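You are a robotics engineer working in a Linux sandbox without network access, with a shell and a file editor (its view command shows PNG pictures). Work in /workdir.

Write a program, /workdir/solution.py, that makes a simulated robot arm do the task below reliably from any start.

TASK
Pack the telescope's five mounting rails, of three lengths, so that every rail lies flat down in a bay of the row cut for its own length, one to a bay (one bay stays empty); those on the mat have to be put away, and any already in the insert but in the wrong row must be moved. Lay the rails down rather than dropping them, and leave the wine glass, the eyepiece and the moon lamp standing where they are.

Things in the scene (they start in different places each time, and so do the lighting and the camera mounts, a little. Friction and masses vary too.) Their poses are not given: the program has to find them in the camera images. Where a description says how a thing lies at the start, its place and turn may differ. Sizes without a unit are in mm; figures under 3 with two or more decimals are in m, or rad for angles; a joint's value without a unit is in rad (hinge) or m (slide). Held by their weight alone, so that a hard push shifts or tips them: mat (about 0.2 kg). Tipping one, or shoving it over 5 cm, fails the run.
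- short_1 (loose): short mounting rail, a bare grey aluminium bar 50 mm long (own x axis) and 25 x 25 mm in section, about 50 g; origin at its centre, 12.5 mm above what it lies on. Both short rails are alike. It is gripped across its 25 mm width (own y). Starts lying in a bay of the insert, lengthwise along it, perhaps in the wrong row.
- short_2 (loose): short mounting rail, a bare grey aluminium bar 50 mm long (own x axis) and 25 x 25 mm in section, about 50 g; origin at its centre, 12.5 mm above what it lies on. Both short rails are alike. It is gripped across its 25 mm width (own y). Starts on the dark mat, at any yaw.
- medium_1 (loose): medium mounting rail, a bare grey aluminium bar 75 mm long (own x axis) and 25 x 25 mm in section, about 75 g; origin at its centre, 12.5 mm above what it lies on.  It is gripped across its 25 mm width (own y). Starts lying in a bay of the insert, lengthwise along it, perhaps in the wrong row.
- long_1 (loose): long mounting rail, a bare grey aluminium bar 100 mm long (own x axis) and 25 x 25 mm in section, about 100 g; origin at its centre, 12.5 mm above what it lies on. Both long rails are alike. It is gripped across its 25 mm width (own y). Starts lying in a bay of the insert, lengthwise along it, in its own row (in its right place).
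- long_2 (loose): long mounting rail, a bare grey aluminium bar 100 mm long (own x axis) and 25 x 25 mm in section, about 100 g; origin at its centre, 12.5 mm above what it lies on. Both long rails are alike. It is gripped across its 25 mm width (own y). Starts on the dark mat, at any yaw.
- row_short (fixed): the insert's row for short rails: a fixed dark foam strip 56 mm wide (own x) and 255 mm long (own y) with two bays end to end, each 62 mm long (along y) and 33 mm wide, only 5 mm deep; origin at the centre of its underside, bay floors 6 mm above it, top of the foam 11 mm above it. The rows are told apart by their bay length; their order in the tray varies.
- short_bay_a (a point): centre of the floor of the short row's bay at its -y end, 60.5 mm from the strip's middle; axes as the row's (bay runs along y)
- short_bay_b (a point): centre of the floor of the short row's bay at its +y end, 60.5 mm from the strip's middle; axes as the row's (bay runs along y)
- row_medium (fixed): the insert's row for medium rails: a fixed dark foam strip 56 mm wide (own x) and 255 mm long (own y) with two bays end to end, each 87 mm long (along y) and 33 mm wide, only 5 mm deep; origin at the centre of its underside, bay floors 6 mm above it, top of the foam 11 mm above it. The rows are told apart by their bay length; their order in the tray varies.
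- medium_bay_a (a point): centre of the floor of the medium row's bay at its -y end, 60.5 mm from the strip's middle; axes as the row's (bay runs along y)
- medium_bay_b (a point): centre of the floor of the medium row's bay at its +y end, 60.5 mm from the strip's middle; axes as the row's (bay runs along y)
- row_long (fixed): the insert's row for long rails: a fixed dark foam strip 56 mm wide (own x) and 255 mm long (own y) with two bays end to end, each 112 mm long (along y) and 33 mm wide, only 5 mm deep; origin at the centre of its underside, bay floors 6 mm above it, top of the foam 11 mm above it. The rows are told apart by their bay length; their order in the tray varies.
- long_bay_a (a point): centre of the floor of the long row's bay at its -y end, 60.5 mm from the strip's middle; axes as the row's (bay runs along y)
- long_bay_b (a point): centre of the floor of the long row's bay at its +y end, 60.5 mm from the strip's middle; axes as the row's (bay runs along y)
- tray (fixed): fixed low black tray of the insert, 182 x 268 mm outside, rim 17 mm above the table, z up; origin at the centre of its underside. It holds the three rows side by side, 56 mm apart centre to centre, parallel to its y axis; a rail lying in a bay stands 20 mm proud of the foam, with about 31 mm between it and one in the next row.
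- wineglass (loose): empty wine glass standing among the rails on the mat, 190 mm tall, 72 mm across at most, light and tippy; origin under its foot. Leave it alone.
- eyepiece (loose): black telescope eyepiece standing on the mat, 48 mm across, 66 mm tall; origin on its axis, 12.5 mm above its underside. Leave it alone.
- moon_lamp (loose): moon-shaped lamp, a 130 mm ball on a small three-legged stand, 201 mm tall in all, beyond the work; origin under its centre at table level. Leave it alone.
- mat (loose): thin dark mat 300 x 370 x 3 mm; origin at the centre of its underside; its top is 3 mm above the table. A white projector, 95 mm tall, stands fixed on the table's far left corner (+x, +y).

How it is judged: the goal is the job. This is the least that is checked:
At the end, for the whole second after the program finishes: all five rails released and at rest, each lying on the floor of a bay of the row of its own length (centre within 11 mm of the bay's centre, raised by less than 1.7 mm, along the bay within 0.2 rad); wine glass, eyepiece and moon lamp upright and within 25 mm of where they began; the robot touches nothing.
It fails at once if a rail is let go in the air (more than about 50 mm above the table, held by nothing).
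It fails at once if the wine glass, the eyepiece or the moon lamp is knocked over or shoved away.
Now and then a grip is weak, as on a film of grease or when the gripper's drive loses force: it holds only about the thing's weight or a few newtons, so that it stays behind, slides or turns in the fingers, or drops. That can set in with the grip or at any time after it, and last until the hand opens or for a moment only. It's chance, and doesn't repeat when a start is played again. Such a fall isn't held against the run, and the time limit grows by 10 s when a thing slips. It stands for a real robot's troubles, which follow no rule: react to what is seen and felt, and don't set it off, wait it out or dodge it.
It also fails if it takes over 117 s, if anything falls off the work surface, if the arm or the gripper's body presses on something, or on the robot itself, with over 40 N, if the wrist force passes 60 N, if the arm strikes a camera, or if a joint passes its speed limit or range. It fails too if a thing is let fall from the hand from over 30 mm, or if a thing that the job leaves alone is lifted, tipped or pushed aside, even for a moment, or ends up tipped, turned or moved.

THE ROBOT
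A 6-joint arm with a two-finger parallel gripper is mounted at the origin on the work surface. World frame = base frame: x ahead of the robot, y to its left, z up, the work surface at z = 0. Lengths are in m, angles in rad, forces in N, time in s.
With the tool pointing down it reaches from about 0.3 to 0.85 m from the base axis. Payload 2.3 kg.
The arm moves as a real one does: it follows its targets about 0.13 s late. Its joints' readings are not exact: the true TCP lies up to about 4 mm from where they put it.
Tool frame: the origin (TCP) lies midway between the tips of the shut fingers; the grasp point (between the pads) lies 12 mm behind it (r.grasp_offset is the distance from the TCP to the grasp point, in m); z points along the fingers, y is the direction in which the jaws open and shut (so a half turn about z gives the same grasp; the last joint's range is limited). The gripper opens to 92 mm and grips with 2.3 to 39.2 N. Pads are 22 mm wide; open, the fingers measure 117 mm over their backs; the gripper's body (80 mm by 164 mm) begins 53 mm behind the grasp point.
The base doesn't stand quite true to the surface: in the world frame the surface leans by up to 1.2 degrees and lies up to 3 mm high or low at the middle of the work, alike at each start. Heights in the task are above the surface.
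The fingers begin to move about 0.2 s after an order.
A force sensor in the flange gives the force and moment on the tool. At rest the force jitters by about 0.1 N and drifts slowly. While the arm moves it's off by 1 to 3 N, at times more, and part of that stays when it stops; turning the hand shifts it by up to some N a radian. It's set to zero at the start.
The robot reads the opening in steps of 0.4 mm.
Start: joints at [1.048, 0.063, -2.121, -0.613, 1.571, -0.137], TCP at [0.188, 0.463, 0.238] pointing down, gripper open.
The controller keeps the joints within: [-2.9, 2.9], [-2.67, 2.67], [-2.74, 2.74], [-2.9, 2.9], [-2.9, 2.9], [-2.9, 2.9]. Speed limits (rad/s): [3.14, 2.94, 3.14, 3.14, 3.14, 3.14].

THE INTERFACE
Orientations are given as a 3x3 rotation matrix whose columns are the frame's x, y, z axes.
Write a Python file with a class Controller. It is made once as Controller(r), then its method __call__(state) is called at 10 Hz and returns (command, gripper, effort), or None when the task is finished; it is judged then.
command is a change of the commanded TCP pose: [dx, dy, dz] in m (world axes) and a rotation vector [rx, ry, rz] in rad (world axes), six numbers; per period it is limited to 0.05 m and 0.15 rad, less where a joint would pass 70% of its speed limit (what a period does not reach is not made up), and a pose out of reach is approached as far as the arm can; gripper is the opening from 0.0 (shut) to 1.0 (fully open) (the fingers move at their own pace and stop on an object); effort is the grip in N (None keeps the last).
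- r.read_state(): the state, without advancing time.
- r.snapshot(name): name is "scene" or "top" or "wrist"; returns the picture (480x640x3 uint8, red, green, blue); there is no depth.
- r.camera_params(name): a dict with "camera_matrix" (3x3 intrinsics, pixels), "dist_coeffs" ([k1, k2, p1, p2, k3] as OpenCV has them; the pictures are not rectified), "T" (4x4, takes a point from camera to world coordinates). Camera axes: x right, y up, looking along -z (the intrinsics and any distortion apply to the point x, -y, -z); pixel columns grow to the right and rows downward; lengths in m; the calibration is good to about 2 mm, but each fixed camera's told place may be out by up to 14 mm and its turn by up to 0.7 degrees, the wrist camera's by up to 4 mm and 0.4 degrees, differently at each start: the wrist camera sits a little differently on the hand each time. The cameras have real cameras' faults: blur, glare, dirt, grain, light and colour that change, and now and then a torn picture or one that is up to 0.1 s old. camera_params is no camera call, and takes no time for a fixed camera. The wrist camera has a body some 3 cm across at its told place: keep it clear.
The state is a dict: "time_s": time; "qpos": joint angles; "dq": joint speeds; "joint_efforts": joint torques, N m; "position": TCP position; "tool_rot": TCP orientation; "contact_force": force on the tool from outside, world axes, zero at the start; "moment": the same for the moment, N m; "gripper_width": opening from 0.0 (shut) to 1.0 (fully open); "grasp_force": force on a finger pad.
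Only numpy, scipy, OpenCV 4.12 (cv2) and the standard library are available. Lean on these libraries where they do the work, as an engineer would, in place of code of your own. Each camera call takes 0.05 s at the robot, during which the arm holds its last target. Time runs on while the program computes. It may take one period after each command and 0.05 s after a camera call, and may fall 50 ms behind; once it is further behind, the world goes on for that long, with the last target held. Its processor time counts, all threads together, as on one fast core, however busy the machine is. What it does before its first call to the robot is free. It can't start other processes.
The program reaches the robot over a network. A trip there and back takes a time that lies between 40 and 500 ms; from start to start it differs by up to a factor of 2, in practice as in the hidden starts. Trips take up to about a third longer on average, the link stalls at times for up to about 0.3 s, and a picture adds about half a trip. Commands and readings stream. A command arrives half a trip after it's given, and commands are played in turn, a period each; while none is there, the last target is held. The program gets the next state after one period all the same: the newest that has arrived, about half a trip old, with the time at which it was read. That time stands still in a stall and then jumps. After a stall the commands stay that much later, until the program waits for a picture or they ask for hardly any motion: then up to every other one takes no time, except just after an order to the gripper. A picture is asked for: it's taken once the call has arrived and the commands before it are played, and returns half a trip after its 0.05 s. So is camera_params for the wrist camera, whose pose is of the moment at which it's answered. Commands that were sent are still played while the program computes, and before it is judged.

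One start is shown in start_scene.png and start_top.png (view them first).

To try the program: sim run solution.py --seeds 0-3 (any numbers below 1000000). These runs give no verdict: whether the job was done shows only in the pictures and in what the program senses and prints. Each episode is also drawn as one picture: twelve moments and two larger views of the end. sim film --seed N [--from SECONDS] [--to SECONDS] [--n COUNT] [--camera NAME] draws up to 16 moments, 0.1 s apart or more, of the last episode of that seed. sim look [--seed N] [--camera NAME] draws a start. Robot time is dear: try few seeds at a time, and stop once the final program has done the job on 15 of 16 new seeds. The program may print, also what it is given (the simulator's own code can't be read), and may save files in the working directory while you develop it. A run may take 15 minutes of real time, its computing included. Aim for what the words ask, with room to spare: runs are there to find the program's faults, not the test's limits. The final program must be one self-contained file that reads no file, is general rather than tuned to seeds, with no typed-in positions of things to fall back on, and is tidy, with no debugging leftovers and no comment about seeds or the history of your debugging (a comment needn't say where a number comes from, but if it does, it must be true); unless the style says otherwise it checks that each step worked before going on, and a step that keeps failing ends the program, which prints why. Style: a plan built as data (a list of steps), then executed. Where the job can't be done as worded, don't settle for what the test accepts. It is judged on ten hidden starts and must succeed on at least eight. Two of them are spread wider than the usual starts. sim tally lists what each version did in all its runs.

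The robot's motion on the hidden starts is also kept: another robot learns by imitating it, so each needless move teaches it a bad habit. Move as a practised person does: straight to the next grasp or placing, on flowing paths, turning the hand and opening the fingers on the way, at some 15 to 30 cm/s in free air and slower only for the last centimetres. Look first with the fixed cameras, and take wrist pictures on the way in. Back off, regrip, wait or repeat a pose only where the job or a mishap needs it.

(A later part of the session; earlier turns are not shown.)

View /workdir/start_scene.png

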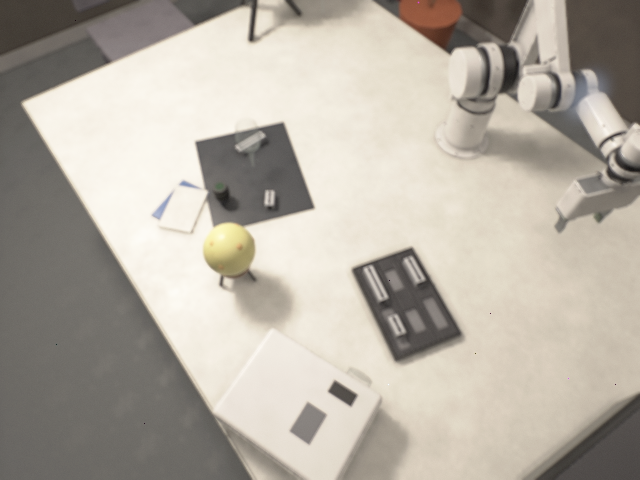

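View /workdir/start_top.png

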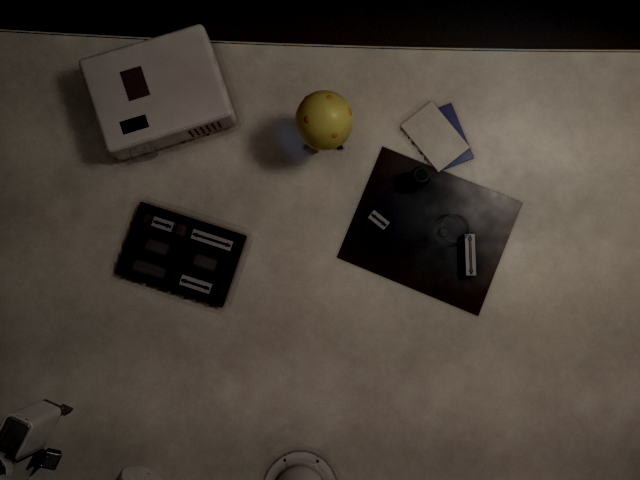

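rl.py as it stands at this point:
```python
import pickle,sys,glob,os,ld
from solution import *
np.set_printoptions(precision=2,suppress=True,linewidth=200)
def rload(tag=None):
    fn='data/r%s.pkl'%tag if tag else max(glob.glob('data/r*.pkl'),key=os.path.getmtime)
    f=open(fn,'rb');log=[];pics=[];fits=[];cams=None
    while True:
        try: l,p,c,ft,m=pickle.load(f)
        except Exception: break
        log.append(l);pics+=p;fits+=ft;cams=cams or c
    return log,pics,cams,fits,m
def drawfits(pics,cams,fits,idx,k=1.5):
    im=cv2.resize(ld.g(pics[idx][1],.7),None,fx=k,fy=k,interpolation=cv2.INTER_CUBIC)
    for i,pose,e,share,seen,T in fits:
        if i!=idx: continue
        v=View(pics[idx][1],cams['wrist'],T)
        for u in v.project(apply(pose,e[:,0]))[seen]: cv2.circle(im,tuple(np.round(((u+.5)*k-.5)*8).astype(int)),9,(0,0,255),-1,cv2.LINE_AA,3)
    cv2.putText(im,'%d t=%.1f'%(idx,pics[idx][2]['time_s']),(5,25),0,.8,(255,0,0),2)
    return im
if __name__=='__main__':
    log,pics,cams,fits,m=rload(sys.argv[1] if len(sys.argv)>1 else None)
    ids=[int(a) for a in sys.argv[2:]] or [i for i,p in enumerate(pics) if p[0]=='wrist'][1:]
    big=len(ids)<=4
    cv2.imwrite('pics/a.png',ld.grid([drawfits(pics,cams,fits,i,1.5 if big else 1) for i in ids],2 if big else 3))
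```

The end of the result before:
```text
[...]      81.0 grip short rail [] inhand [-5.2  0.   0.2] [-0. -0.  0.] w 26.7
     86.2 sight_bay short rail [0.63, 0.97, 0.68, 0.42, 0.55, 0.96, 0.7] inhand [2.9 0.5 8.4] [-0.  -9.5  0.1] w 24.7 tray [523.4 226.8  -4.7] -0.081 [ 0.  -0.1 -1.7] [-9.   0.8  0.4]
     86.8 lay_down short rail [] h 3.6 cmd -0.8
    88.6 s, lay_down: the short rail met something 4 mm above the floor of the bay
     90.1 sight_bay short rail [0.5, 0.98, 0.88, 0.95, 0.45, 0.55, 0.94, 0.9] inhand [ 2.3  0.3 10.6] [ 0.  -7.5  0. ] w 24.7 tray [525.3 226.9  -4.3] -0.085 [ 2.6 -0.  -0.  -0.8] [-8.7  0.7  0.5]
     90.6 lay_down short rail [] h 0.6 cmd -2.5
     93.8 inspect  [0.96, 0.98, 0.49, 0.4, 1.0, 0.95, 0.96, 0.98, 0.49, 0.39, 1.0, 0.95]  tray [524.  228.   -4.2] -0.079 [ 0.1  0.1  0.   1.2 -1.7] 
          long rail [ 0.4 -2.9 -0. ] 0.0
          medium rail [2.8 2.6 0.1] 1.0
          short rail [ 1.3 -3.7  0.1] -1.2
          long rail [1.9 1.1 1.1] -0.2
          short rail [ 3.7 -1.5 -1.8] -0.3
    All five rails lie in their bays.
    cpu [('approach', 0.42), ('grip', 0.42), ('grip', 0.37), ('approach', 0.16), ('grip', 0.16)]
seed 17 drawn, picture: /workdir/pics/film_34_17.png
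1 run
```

```bash
cd /workdir && python3 - <<'E'
from rl import *
log,pics,cams,fits,m=rload('17394')
for i,p in enumerate(pics): print(i,p[0],round(p[2]['time_s'],1),[round(float(f[3]),2) for f in fits if f[0]==i])
E
python3 rl.py 17394 7 8 13 14 16 19 20 22 23 25 26 27
```

View /workdir/pics/a.png

```text
0 wrist 0.6 [0.73]
1 top 1.1 []
2 scene 1.5 []
3 wrist 4.7 [0.9, 0.96, 0.9, 0.96]
4 wrist 12.7 [0.89, 0.89, 0.47]
5 wrist 13.3 [0.89, 0.89, 0.43]
6 top 15.7 []
7 wrist 18.2 [0.55, 0.54]
8 wrist 24.0 [0.55, 0.85, 0.86]
9 wrist 29.1 [0.81, 0.97, 0.96, 0.77, 1.0]
10 wrist 37.3 [0.6]
11 wrist 37.8 [0.54]
12 top 40.2 []
13 wrist 42.9 [0.51, 0.39]
14 wrist 49.3 [0.6, 0.79, 0.4, 0.79]
15 wrist 52.8 [0.42, 0.73, 0.46, 0.76]
16 wrist 58.2 [0.99]
17 wrist 67.5 [0.67]
18 wrist 69.2 [0.69]
19 wrist 73.9 [0.95, 0.82, 0.47, 0.51, 0.81]
20 wrist 81.0 [1.0]
21 wrist 86.8 [0.63, 0.97, 0.68, 0.42, 0.55, 0.96, 0.7]
22 wrist 90.6 [0.5, 0.98, 0.88, 0.95, 0.45, 0.55, 0.94, 0.9]
23 wrist 96.3 [0.96, 0.98, 0.49, 0.4, 1.0, 0.95, 0.96, 0.98, 0.49, 0.39, 1.0, 0.95]
Traceback (most recent call last):
  File "/workdir/rl.py", line 24, in <module>
    cv2.imwrite('pics/a.png',ld.grid([drawfits(pics,cams,fits,i,1.5 if big else 1) for i in ids],2 if big else 3))
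                                      ~~~~~~~~^^^^^^^^^^^^^^^^^^^^^^^^^^^^^^^^^^^^
  File "/workdir/rl.py", line 13, in drawfits
    im=cv2.resize(ld.g(pics[idx][1],.7),None,fx=k,fy=k,interpolation=cv2.INTER_CUBIC)
                       ~~~~^^^^^
IndexError: list index out of range
```

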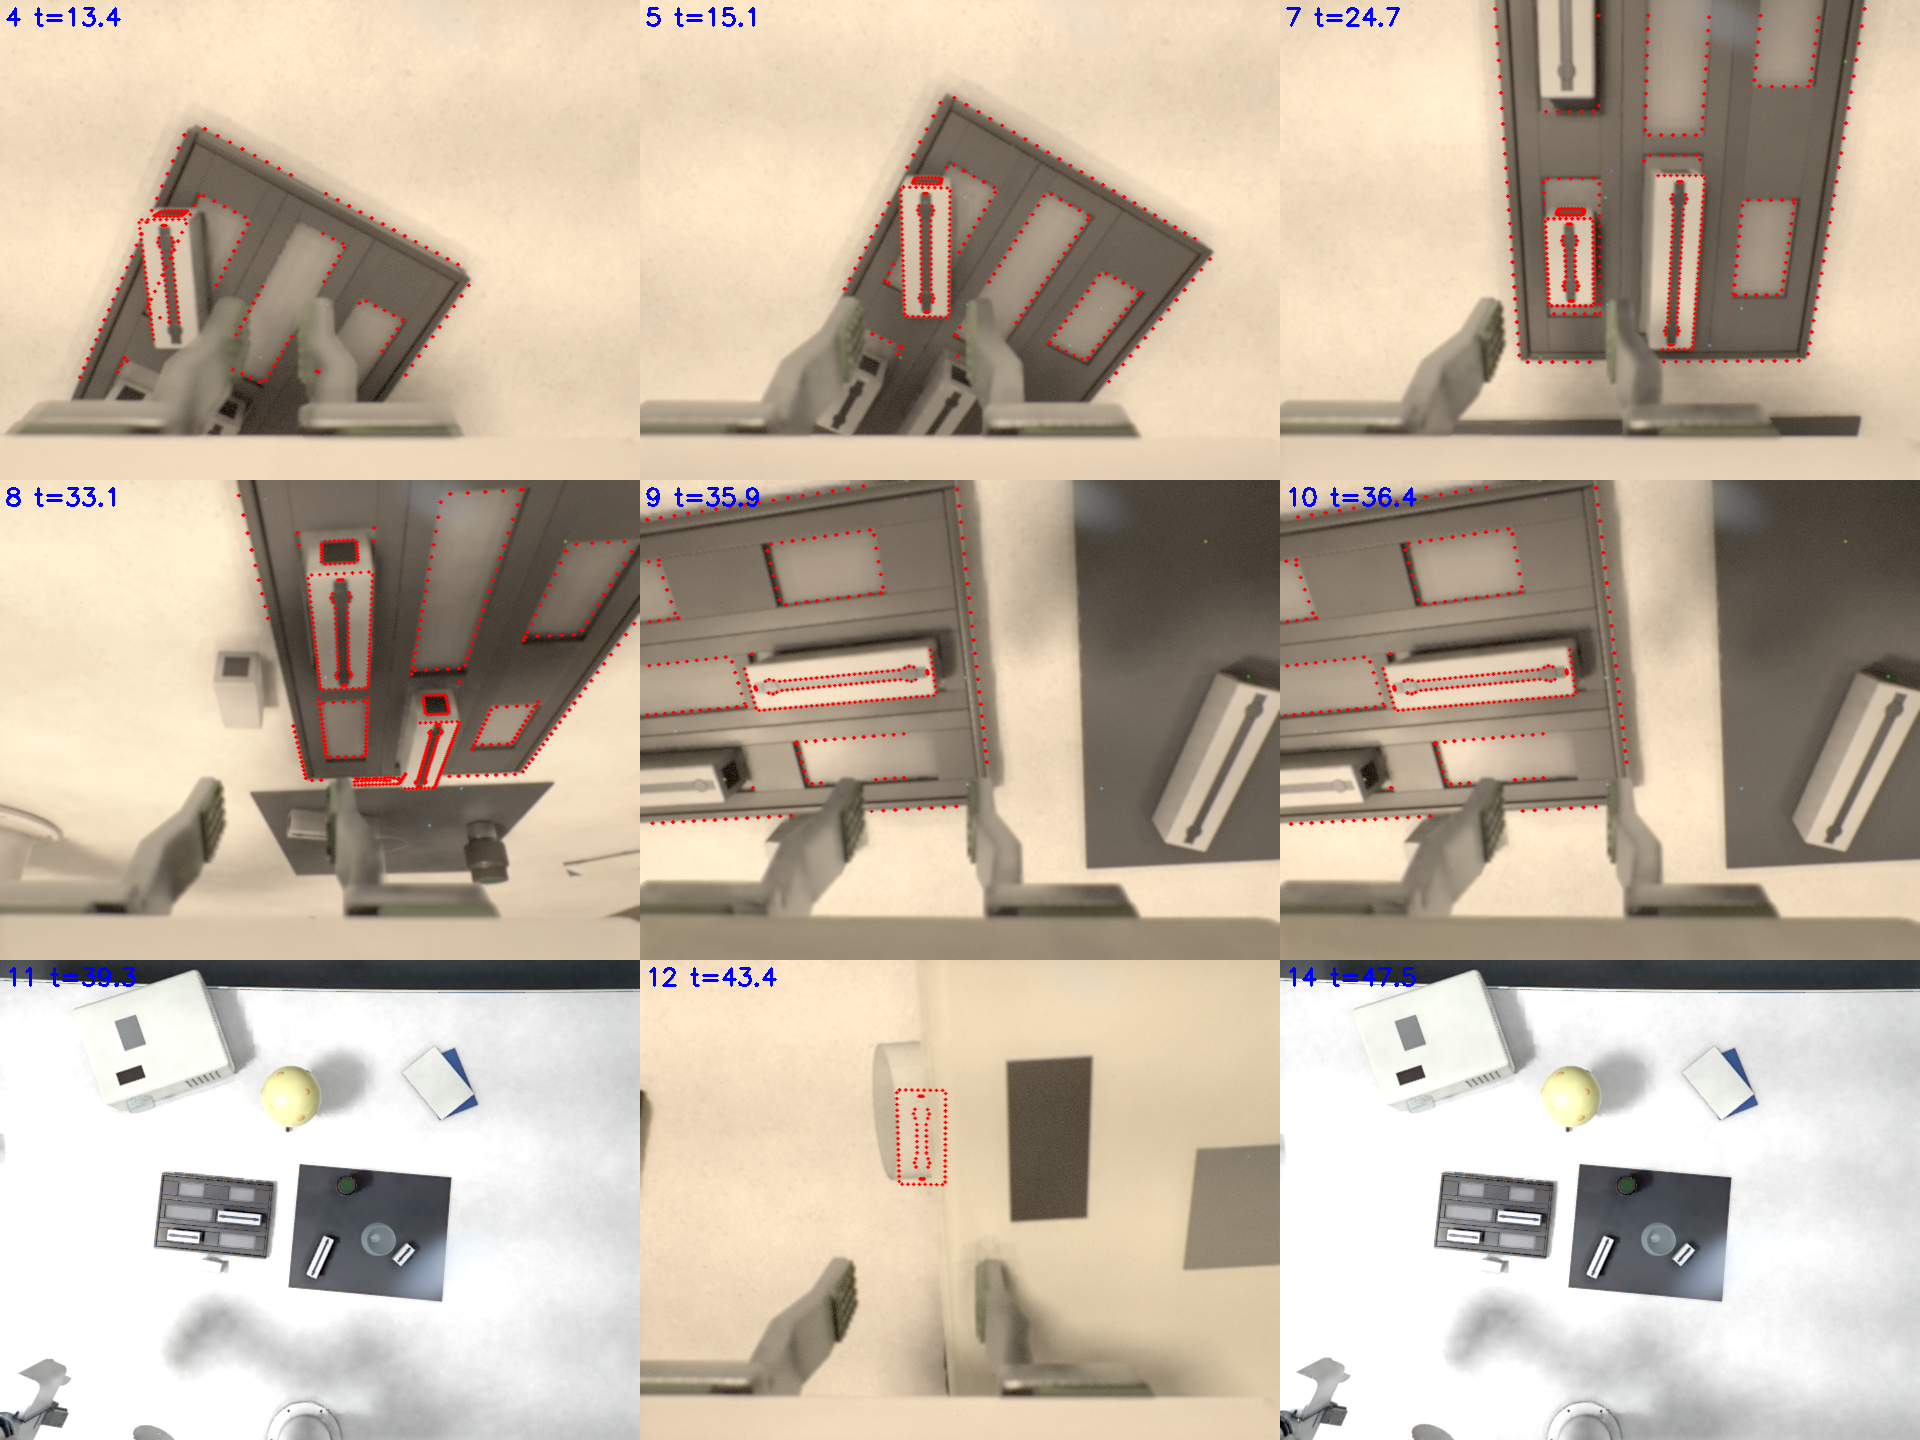

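```bash
cd /workdir && python3 rl.py 17394 4 7 8 10 13 14 15 17 20 21 22 23
```

View /workdir/pics/a.png

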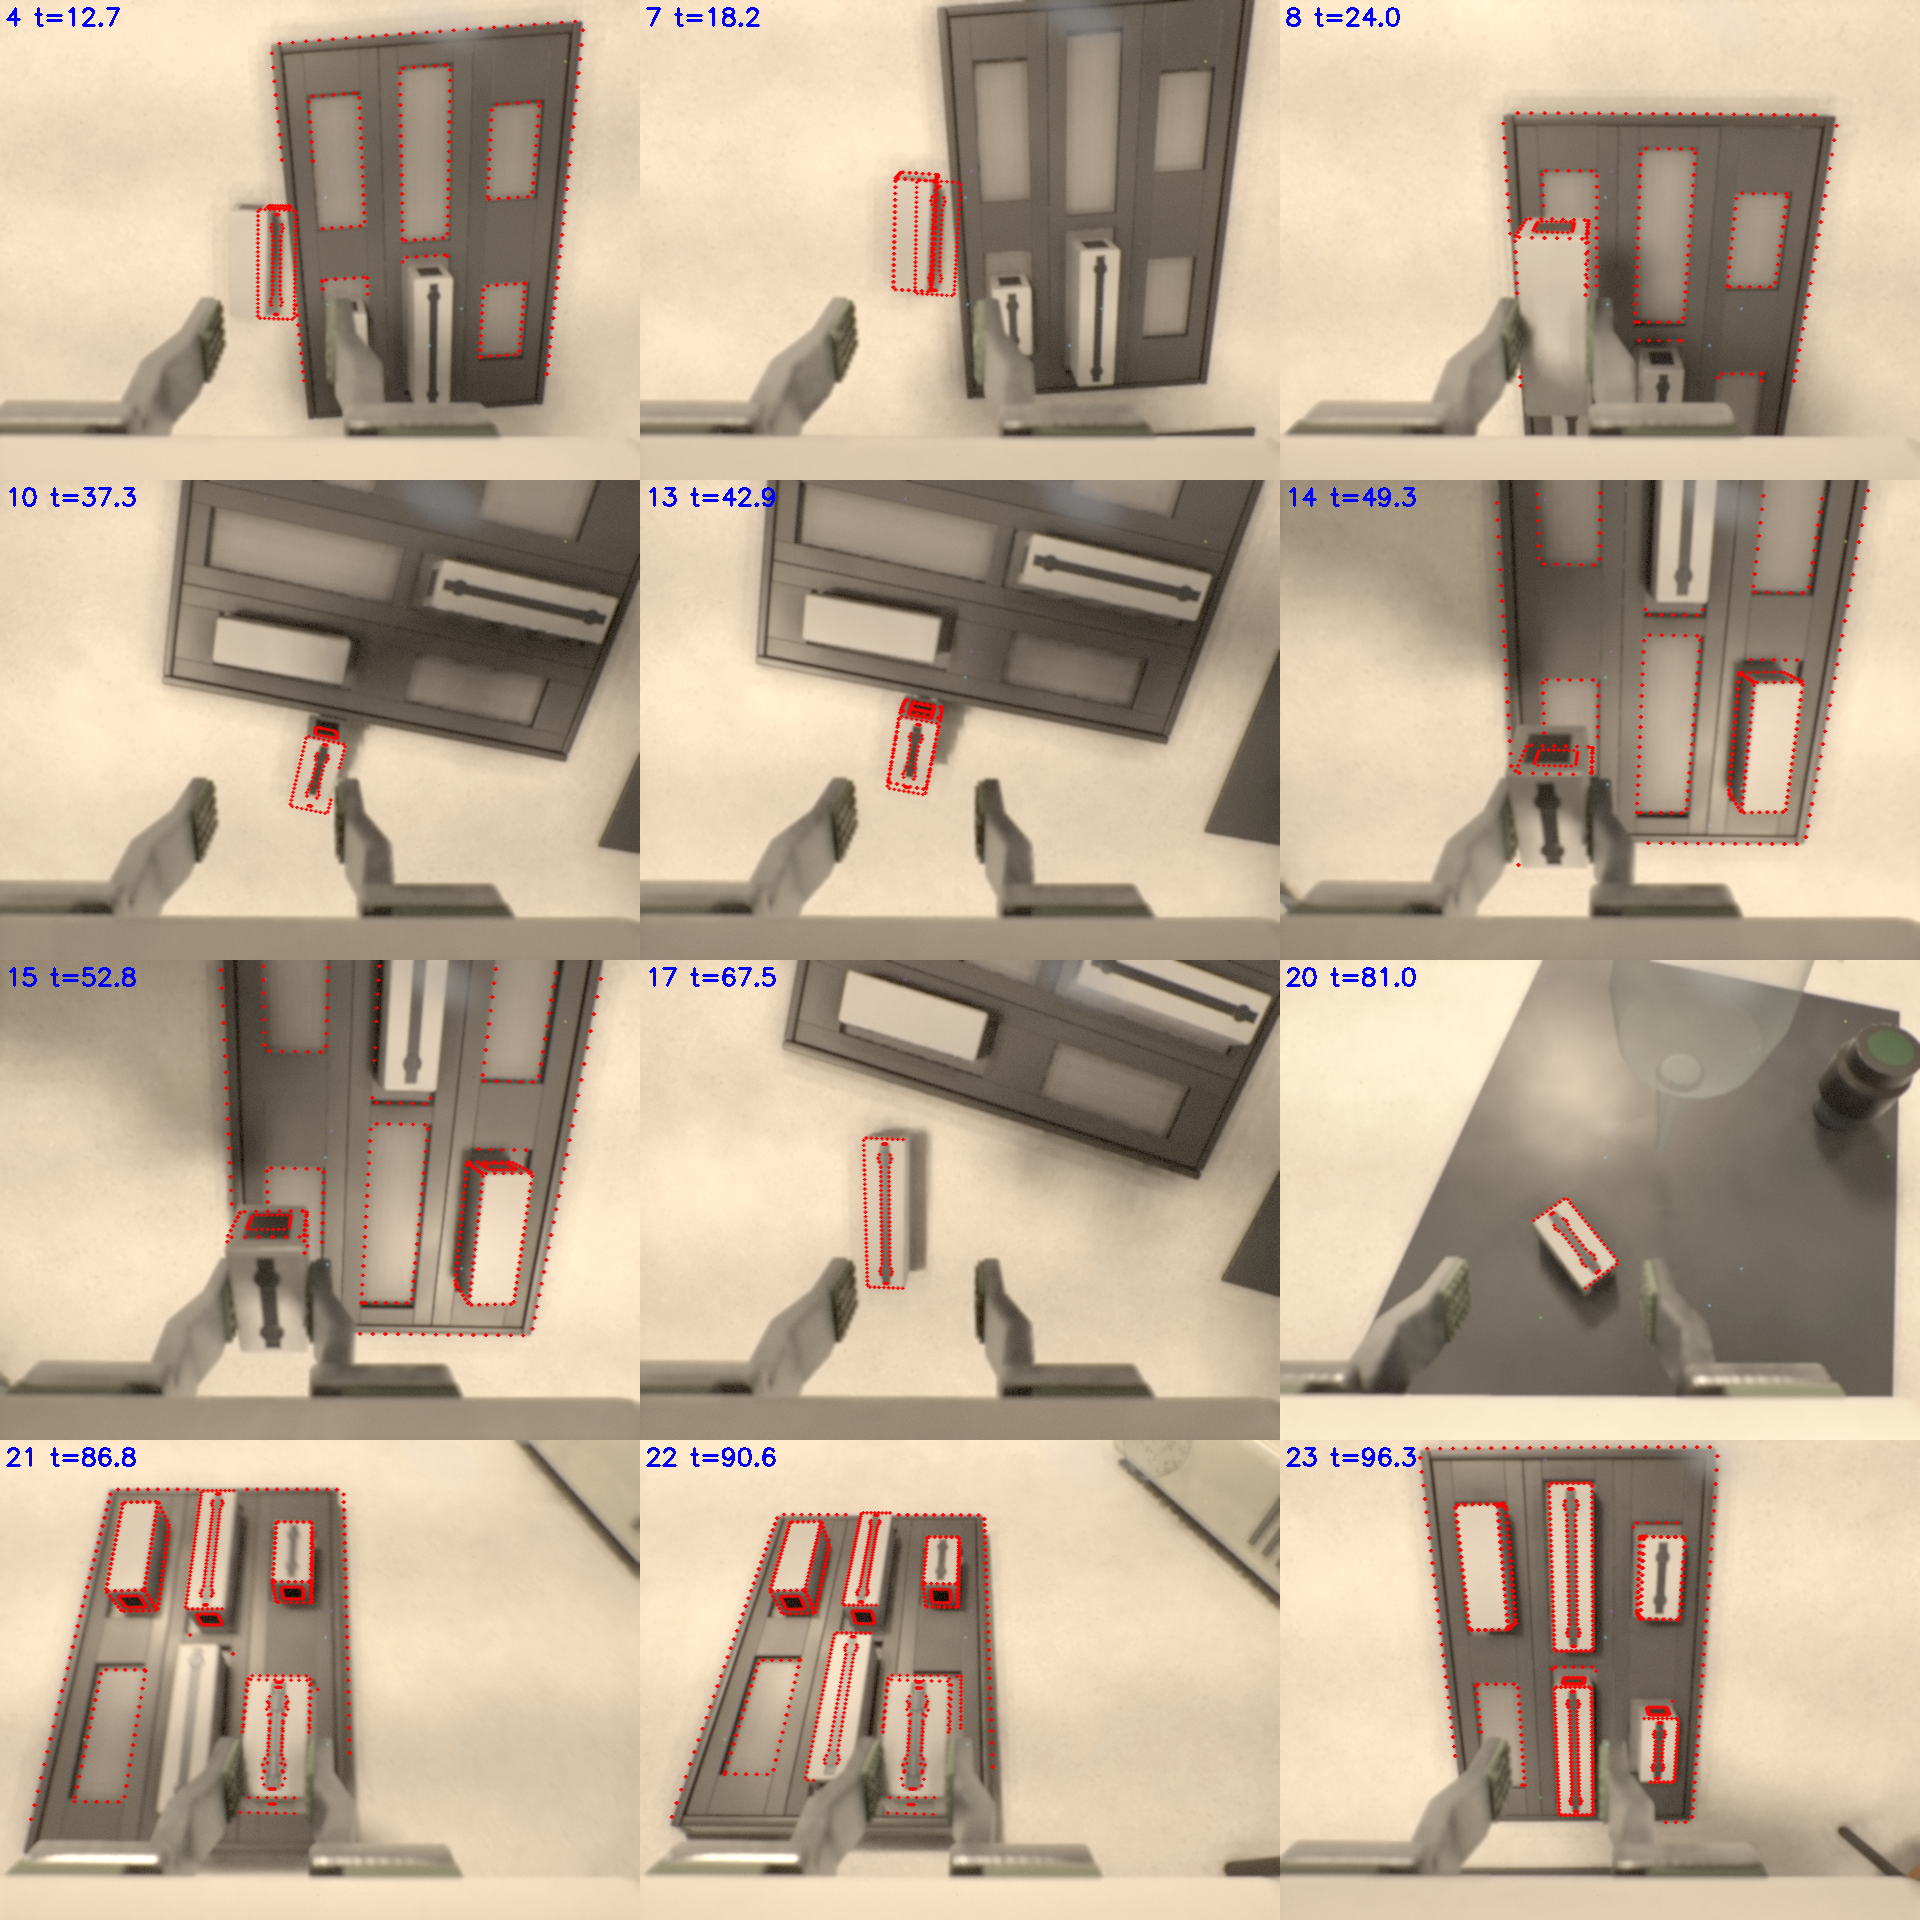

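```bash
cd /workdir && python3 - <<'E'
from rl import *
log,pics,cams,fits,m=rload('17394')
o=[]
for i in (21,22):
    f=[x for x in fits if x[0]==i]
    for k in ([],[f[0]],[f[1]]):
        im=drawfits(pics,cams,k,i,3.5);o.append(im[750:1400,720:1250])
cv2.imwrite('pics/a.png',ld.grid(o,3))
for st,t,op,name,c in log:
    if 81<st['time_s']<94: print(round(st['time_s'],1),name,np.round(st['position']*1e3,1),round(st['gripper_width']*92,1),round(st['grasp_force'],1),np.round(st['contact_force'],1),np.round(st['moment'],2))
E
```

View /workdir/pics/a.png

```text
81.1 grip [ 444.8 -263.9  104. ] 66.2 0.0 [-0.9 -0.2  2.1] [-0.36 -0.17 -0.04]
81.2 grip [ 444.9 -263.9  103.7] 66.2 0.0 [-1.  -0.6  2. ] [-0.37 -0.16 -0.04]
81.3 grip [ 445.  -264.   103.6] 66.2 0.0 [-1.  -0.6  2. ] [-0.36 -0.17 -0.05]
81.4 grip [ 445.2 -264.1  103.5] 66.2 0.0 [-1.4 -0.3  1.9] [-0.38 -0.17 -0.03]
81.5 grip [ 446.2 -264.2  102.7] 66.2 0.0 [-1.6 -0.   2.4] [-0.38 -0.18 -0.05]
81.6 grip [ 446.4 -262.9  100.8] 66.2 0.0 [-1.3 -0.8  2.1] [-0.38 -0.18 -0.04]
81.7 grip [ 444.8 -253.8   88.5] 66.2 0.0 [-1.5 -0.9  2.2] [-0.36 -0.17 -0.05]
81.8 grip [ 443.7 -244.8   75.2] 66.2 0.0 [-0.5 -1.4  2. ] [-0.38 -0.18 -0.04]
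81.9 grip [ 441.8 -235.9   61.4] 66.2 0.0 [-1.7 -0.4  2. ] [-0.36 -0.17 -0.04]
82.0 grip [ 439.9 -228.7   48.3] 66.2 0.0 [-1.4 -0.9  2.3] [-0.4  -0.17 -0.05]
82.1 grip [ 439.3 -225.8   40.1] 66.2 0.0 [-0.9  0.3  1.9] [-0.39 -0.17 -0.03]
82.2 grip [ 440.2 -225.5   34.7] 66.2 0.0 [-0.  -0.6  2.3] [-0.39 -0.16 -0.03]
82.3 grip [ 440.7 -225.4   29.9] 66.2 0.0 [-0.5  0.2  2.5] [-0.39 -0.18 -0.02]
82.4 grip [ 440.2 -224.7   25.3] 66.2 0.0 [-0.9 -0.4  2. ] [-0.38 -0.16 -0.04]
82.5 grip [ 439.9 -224.4   23.3] 66.2 0.0 [-0.9 -0.1  2.3] [-0.4  -0.18 -0.03]
82.6 grip [ 440.1 -224.5   22.6] 66.2 0.0 [-0.5 -0.1  2.7] [-0.39 -0.18 -0.01]
82.7 grip [ 440.1 -224.5   22.6] 58.3 0.0 [-0.8 -0.1  2.2] [-0.4  -0.16 -0.01]
82.8 grip [ 440.2 -224.5   22.6] 46.8 0.3 [-0.6 -0.2  2.2] [-0.44 -0.17 -0.02]
82.9 grip [ 440.2 -224.5   22.6] 33.9 0.4 [-0.9 -0.1  2.4] [-0.41 -0.15 -0.02]
83.0 carry [ 440.2 -224.5   22.6] 26.7 13.4 [-0.5  0.   2.4] [-0.39 -0.18 -0.01]
83.1 carry [ 440.2 -224.5   22.6] 26.7 13.4 [-0.9 -0.1  2.2] [-0.41 -0.17 -0.01]
83.2 carry [ 440.2 -224.5   22.6] 26.7 13.4 [-0.8 -0.4  3. ] [-0.32 -0.18 -0.03]
83.3 carry [ 440.2 -224.4   22.6] 26.7 13.4 [-0.6 -0.3  3.2] [-0.34 -0.2  -0.04]
83.4 carry [ 440.2 -224.5   22.7] 26.7 13.4 [-0.7 -0.2  1.7] [-0.44 -0.15 -0.02]
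83.5 carry [ 439.9 -224.1   24.3] 26.7 13.4 [-1.3 -0.3  1.2] [-0.46 -0.18 -0.04]
83.6 carry [ 439.  -223.3   28.9] 26.7 13.4 [-1.8 -0.1  0.4] [-0.44 -0.16 -0.05]
83.7 carry [ 439.5 -223.8   35.6] 26.7 13.4 [-1.1 -0.8 -0. ] [-0.44 -0.15 -0.02]
83.8 carry [ 440.3 -225.8   45. ] 26.7 13.4 [-1.1  0.   0.9] [-0.44 -0.18 -0.04]
83.9 carry [ 442.  -234.1   63.2] 26.7 13.4 [-1.5 -0.8  2. ] [-0.4  -0.14 -0.04]
84.0 carry [ 445.1 -243.8   76.9] 26.7 13.4 [-1.5  0.5  1.5] [-0.45 -0.16  0.01]
84.1 carry [ 448.3 -249.6   85. ] 26.7 13.4 [-0.4  1.9  2.1] [-0.44 -0.12  0.02]
84.2 carry [ 460.7 -253.9   96.1] 26.7 13.4 [-2.   0.5  2.7] [-0.46 -0.1   0.01]
84.3 carry [ 478.2 -251.1  103.1] 26.7 13.4 [ 0.4 -0.9  1.9] [-0.44 -0.1  -0.02]
84.4 carry [ 503.7 -244.4  109.1] 26.7 13.4 [-1.8  1.2  1.8] [-0.44 -0.1  -0.01]
84.5 carry [ 531.4 -235.1  113.6] 26.7 13.4 [-0.  -1.2  1.4] [-0.43 -0.07 -0.03]
84.6 carry [ 559.2 -224.6  117.1] 26.7 13.4 [0.1 0.8 2.1] [-0.46 -0.04 -0.02]
84.7 carry [ 582.4 -214.6  119.6] 26.7 13.4 [ 1.1 -0.8 -0. ] [-0.43  0.01 -0.01]
84.8 carry [ 604.9 -203.   121.8] 26.7 13.4 [-1.1 -0.2  1.6] [-0.45 -0.   -0.04]
84.9 carry [ 632.2 -185.3  124.7] 26.7 13.4 [-0.4  0.1  0.9] [-0.44  0.03 -0.02]
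85.0 carry [ 647.6 -171.3  126. ] 26.7 13.4 [-0.4  1.2  1.7] [-0.49  0.04  0.  ]
85.1 carry [ 661.4 -152.9  126. ] 26.7 13.4 [0.  0.5 1.2] [-0.43  0.07 -0.05]
85.2 carry [ 673.7 -118.4  123.5] 26.7 13.4 [0.7 0.3 0.9] [-0.42  0.08 -0.02]
85.3 carry [674.1 -95.1 120.7] 26.7 13.4 [0.5 0.2 1.1] [-0.46  0.09 -0.01]
85.3 carry [673.3 -88.2 119.9] 26.7 13.4 [ 1.9 -0.8  1.2] [-0.41  0.11 -0.  ]
85.3 carry [673.3 -88.2 119.9] 26.7 13.4 [ 1.9 -0.8  1.2] [-0.41  0.11 -0.  ]
85.6 carry [650.5 -14.1 114.2] 24.7 14.0 [0.4 0.9 0.8] [-0.36  0.13  0.06]
85.7 carry [644.9  -3.  113.4] 24.7 14.0 [0.  0.5 0.4] [-0.4   0.15  0.06]
85.8 carry [644.3   2.5 114.8] 24.7 14.0 [ 1.8 -1.2  1.4] [-0.54  0.03 -0.05]
85.9 carry [634.4  21.6 112.6] 24.7 14.0 [1.1 1.5 0.3] [-0.47  0.08  0.01]
86.0 carry [621.9  42.7 110. ] 24.7 14.0 [0.4 0.1 1.3] [-0.46  0.07  0.03]
86.1 carry [606.   70.3 108.5] 24.7 14.0 [1.  0.5 2.2] [-0.44  0.04 -0.01]
86.2 lay_down [592.3  93.2 107.4] 24.7 14.0 [0.3 0.3 0.5] [-0.41  0.02 -0.01]
87.0 lay_down [570.7 126.3 104.7] 24.7 14.0 [-0.5 -0.   1.1] [-0.45 -0.03 -0.01]
87.1 lay_down [570.7 126.3 104.7] 24.7 14.0 [-0.5 -0.1  1.2] [-0.45 -0.02 -0.03]
87.2 lay_down [570.6 126.4 104.7] 24.7 14.0 [-0.3 -0.1  1.2] [-0.43 -0.01 -0.01]
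87.3 lay_down [570.5 126.6 104.7] 24.7 14.0 [-0.5  0.1  0.9] [-0.45 -0.02 -0.02]
87.4 lay_down [571.3 128.6 104.8] 24.7 14.0 [-0.5 -0.4  2.1] [-0.42 -0.03 -0.04]
87.5 lay_down [571.7 131.1  99.5] 24.7 14.0 [-0.3  0.7  3.1] [-0.47 -0.04 -0.02]
87.6 lay_down [571.6 132.7  94.6] 24.7 14.0 [0.7 0.2 2.2] [-0.48 -0.04  0.01]
87.7 lay_down [570.5 140.2  72.7] 24.7 14.0 [-0.6 -1.2  1.9] [-0.56 -0.05 -0.03]
87.8 lay_down [570.4 144.2  60.4] 24.7 14.0 [0.3 0.8 1.2] [-0.57 -0.05 -0.04]
87.9 lay_down [570.1 150.   45.6] 24.7 14.0 [-0.4  0.   1.3] [-0.55 -0.04 -0.03]
88.0 lay_down [570.2 152.3  40.2] 24.7 14.0 [-0.4  0.2  0.2] [-0.57 -0.02 -0.02]
88.1 lay_down [572.1 153.9  35.9] 24.7 14.0 [-0.7 -0.1  1.4] [-0.55 -0.04 -0.04]
88.2 lay_down [573.  154.1  33.6] 24.7 14.0 [-0.1  0.8  2.3] [-0.58 -0.05  0.01]
88.3 lay_down [573.  154.2  31.3] 24.7 14.0 [-0.3  0.2  2.1] [-0.57 -0.03 -0.02]
88.4 lay_down [572.8 154.3  29.3] 24.7 14.0 [ 0.  -0.1  2.2] [-0.57 -0.04  0.02]
88.5 lay_down [572.8 154.3  27.9] 24.7 14.0 [-0.4  0.1  2.3] [-0.58 -0.06  0.  ]
88.6 carry [573.3 154.5  27.2] 24.7 14.0 [-1.8  0.1  7.3] [0.1  0.06 0.11]
88.7 carry [574.  154.6  27.1] 24.7 14.0 [-2.1 -0.4 11.3] [0.68 0.13 0.19]
88.8 carry [574.5 154.7  27.1] 24.7 14.0 [-2.4 -0.6 12.8] [0.91 0.14 0.21]
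88.9 carry [574.6 154.7  27.2] 24.7 14.0 [-2.8 -0.6 13.8] [1.   0.16 0.22]
89.0 carry [574.8 154.8  27.1] 24.7 14.0 [-2.8 -0.8 15.1] [1.16 0.17 0.24]
89.1 carry [574.9 154.6  27.3] 24.7 14.0 [-0.   1.3  7.4] [ 0.3  -0.18 -0.1 ]
89.1 carry [574.6 154.4  27.3] 24.7 14.0 [-0.7  0.8  3. ] [-0.4  -0.09 -0.07]
89.3 carry [572.4 154.4  35.1] 24.7 14.0 [-0.6 -0.2  1. ] [-0.56 -0.03 -0.01]
89.4 carry [572.  153.4  45.5] 24.7 14.0 [-0.7  0.6  1.7] [-0.53 -0.02  0.01]
89.5 carry [571.7 150.6  54.2] 24.7 14.0 [-1.   0.2  2. ] [-0.52 -0.02 -0.03]
89.6 carry [570.7 137.3  73.8] 24.7 14.0 [-0.6 -0.4  2.2] [-0.54 -0.02 -0.02]
89.7 carry [570.4 128.1  84.1] 24.7 14.0 [-0.  -0.1  1. ] [-0.54 -0.03 -0.03]
89.8 carry [569.7 111.3 100.9] 24.7 14.0 [ 0.6 -0.1  2.4] [-0.55 -0.04 -0.01]
89.8 carry [569.1 107.4 104.3] 24.7 14.0 [-0.4  0.2  2.1] [-0.54 -0.02 -0.  ]
90.0 carry [568.1  99.1 111. ] 24.7 14.0 [-0.1  0.2  1.4] [-0.53 -0.02 -0.01]
90.1 lay_down [568.2  96.5 111.3] 24.7 14.0 [-0.1  0.4  1.9] [-0.53 -0.04 -0.01]
90.9 lay_down [568.   95.7 104.1] 24.7 14.0 [-0.9  0.2  1.7] [-0.57 -0.04 -0.03]
91.0 lay_down [568.   95.7 104.1] 24.7 14.0 [-0.9 -0.1  1.8] [-0.57 -0.04 -0.03]
91.1 lay_down [568.   95.7 104.1] 24.7 14.0 [-0.6  0.1  1.6] [-0.55 -0.04 -0.02]
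91.2 lay_down [568.6  95.5 104.6] 24.7 14.0 [-0.8 -0.4  1.5] [-0.54 -0.03 -0.04]
91.3 lay_down [569.9  96.6 104.6] 24.7 14.0 [-0.7 -0.8  1.9] [-0.55 -0.03 -0.05]
91.4 lay_down [571.2 101.6 101.7] 24.7 14.0 [ 0.2 -0.6  2.3] [-0.56 -0.05 -0.02]
91.5 lay_down [571.9 108.4  96.8] 24.7 14.0 [-1.1 -1.2  2.2] [-0.54 -0.03 -0.  ]
91.6 lay_down [573.3 121.9  86.3] 24.7 14.0 [ 1.1 -0.3  1.7] [-0.53 -0.02 -0.02]
91.7 lay_down [572.9 136.6  71.2] 24.7 14.0 [-1.4  0.   1.2] [-0.54 -0.01 -0.03]
91.8 lay_down [573.3 145.1  59.5] 24.7 14.0 [0.3 1.4 2.1] [-0.51 -0.04 -0.03]
91.9 lay_down [573.6 149.8  49.2] 24.7 14.0 [-1.3 -0.1  1.4] [-0.53 -0.02 -0.04]
92.0 lay_down [573.8 151.6  42.3] 24.7 14.0 [-1.1  0.4  1.9] [-0.56 -0.06 -0.01]
92.1 lay_down [574.6 152.2  38.7] 24.7 14.0 [-0.6 -0.1  1.5] [-0.52 -0.03 -0.  ]
92.2 lay_down [575.1 152.4  35.1] 24.7 14.0 [-0.1 -0.6  1.5] [-0.53 -0.04 -0.02]
92.3 lay_down [575.  152.5  32.6] 24.7 14.0 [-0.3 -0.4  1.7] [-0.55 -0.03 -0.01]
92.4 lay_down [575.1 152.6  31.3] 24.7 14.0 [-0.3 -0.   1.7] [-0.53 -0.01 -0.  ]
92.5 lay_down [575.1 152.7  30.2] 24.7 14.0 [-0.4 -0.   1.8] [-0.54 -0.03  0.  ]
92.6 lay_down [575.  152.8  28.7] 24.7 14.0 [-0.3 -0.5  1.9] [-0.54 -0.04 -0.03]
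92.7 lay_down [574.9 152.8  27.6] 24.7 14.0 [-0.  -0.1  1.7] [-0.54 -0.02 -0.01]
92.8 lay_down [574.9 152.9  26.9] 24.7 14.0 [-0.5  0.2  1.7] [-0.54 -0.02  0.01]
92.8 lay_down [575.  152.9  26.8] 24.7 14.0 [-0.8  0.2  3.2] [-0.35  0.01  0.03]
93.0 release [575.3 153.   26.8] 24.7 14.0 [-0.8  0.2  6.2] [-0.04  0.06  0.11]
93.1 release [575.6 153.   26.8] 24.7 14.0 [-1.1 -0.1  8.9] [0.28 0.11 0.15]
93.2 release [575.8 153.1  26.7] 24.7 14.0 [-1.5 -0.3 10. ] [0.44 0.12 0.17]
93.3 release [576.  153.2  26.8] 24.7 14.0 [-1.9 -0.4 11.1] [0.62 0.17 0.19]
93.4 release [576.1 153.2  26.7] 24.7 14.0 [-4.2 -1.8 14. ] [0.77 0.46 0.58]
93.5 release [576.  153.   26.9] 24.7 14.0 [-0.8  0.3  3.6] [-0.21  0.01  0.05]
93.5 release [575.9 152.8  27.2] 27.8 0.0 [-0.1  0.3  2.1] [-0.48 -0.02  0.01]
93.5 release [575.9 152.8  27.2] 27.8 0.0 [-0.1  0.3  2.1] [-0.48 -0.02  0.01]
93.8 inspect [575.  152.9  27.1] 35.0 0.0 [-0.4  0.3  2.3] [-0.48 -0.04  0.01]
93.9 inspect [574.9 152.9  27.1] 35.0 0.0 [-0.2  0.2  2.2] [-0.48 -0.03  0.01]
94.0 inspect [574.9 152.9  27.2] 35.0 0.0 [-0.2  0.3  2.1] [-0.47 -0.04 -0.01]
```

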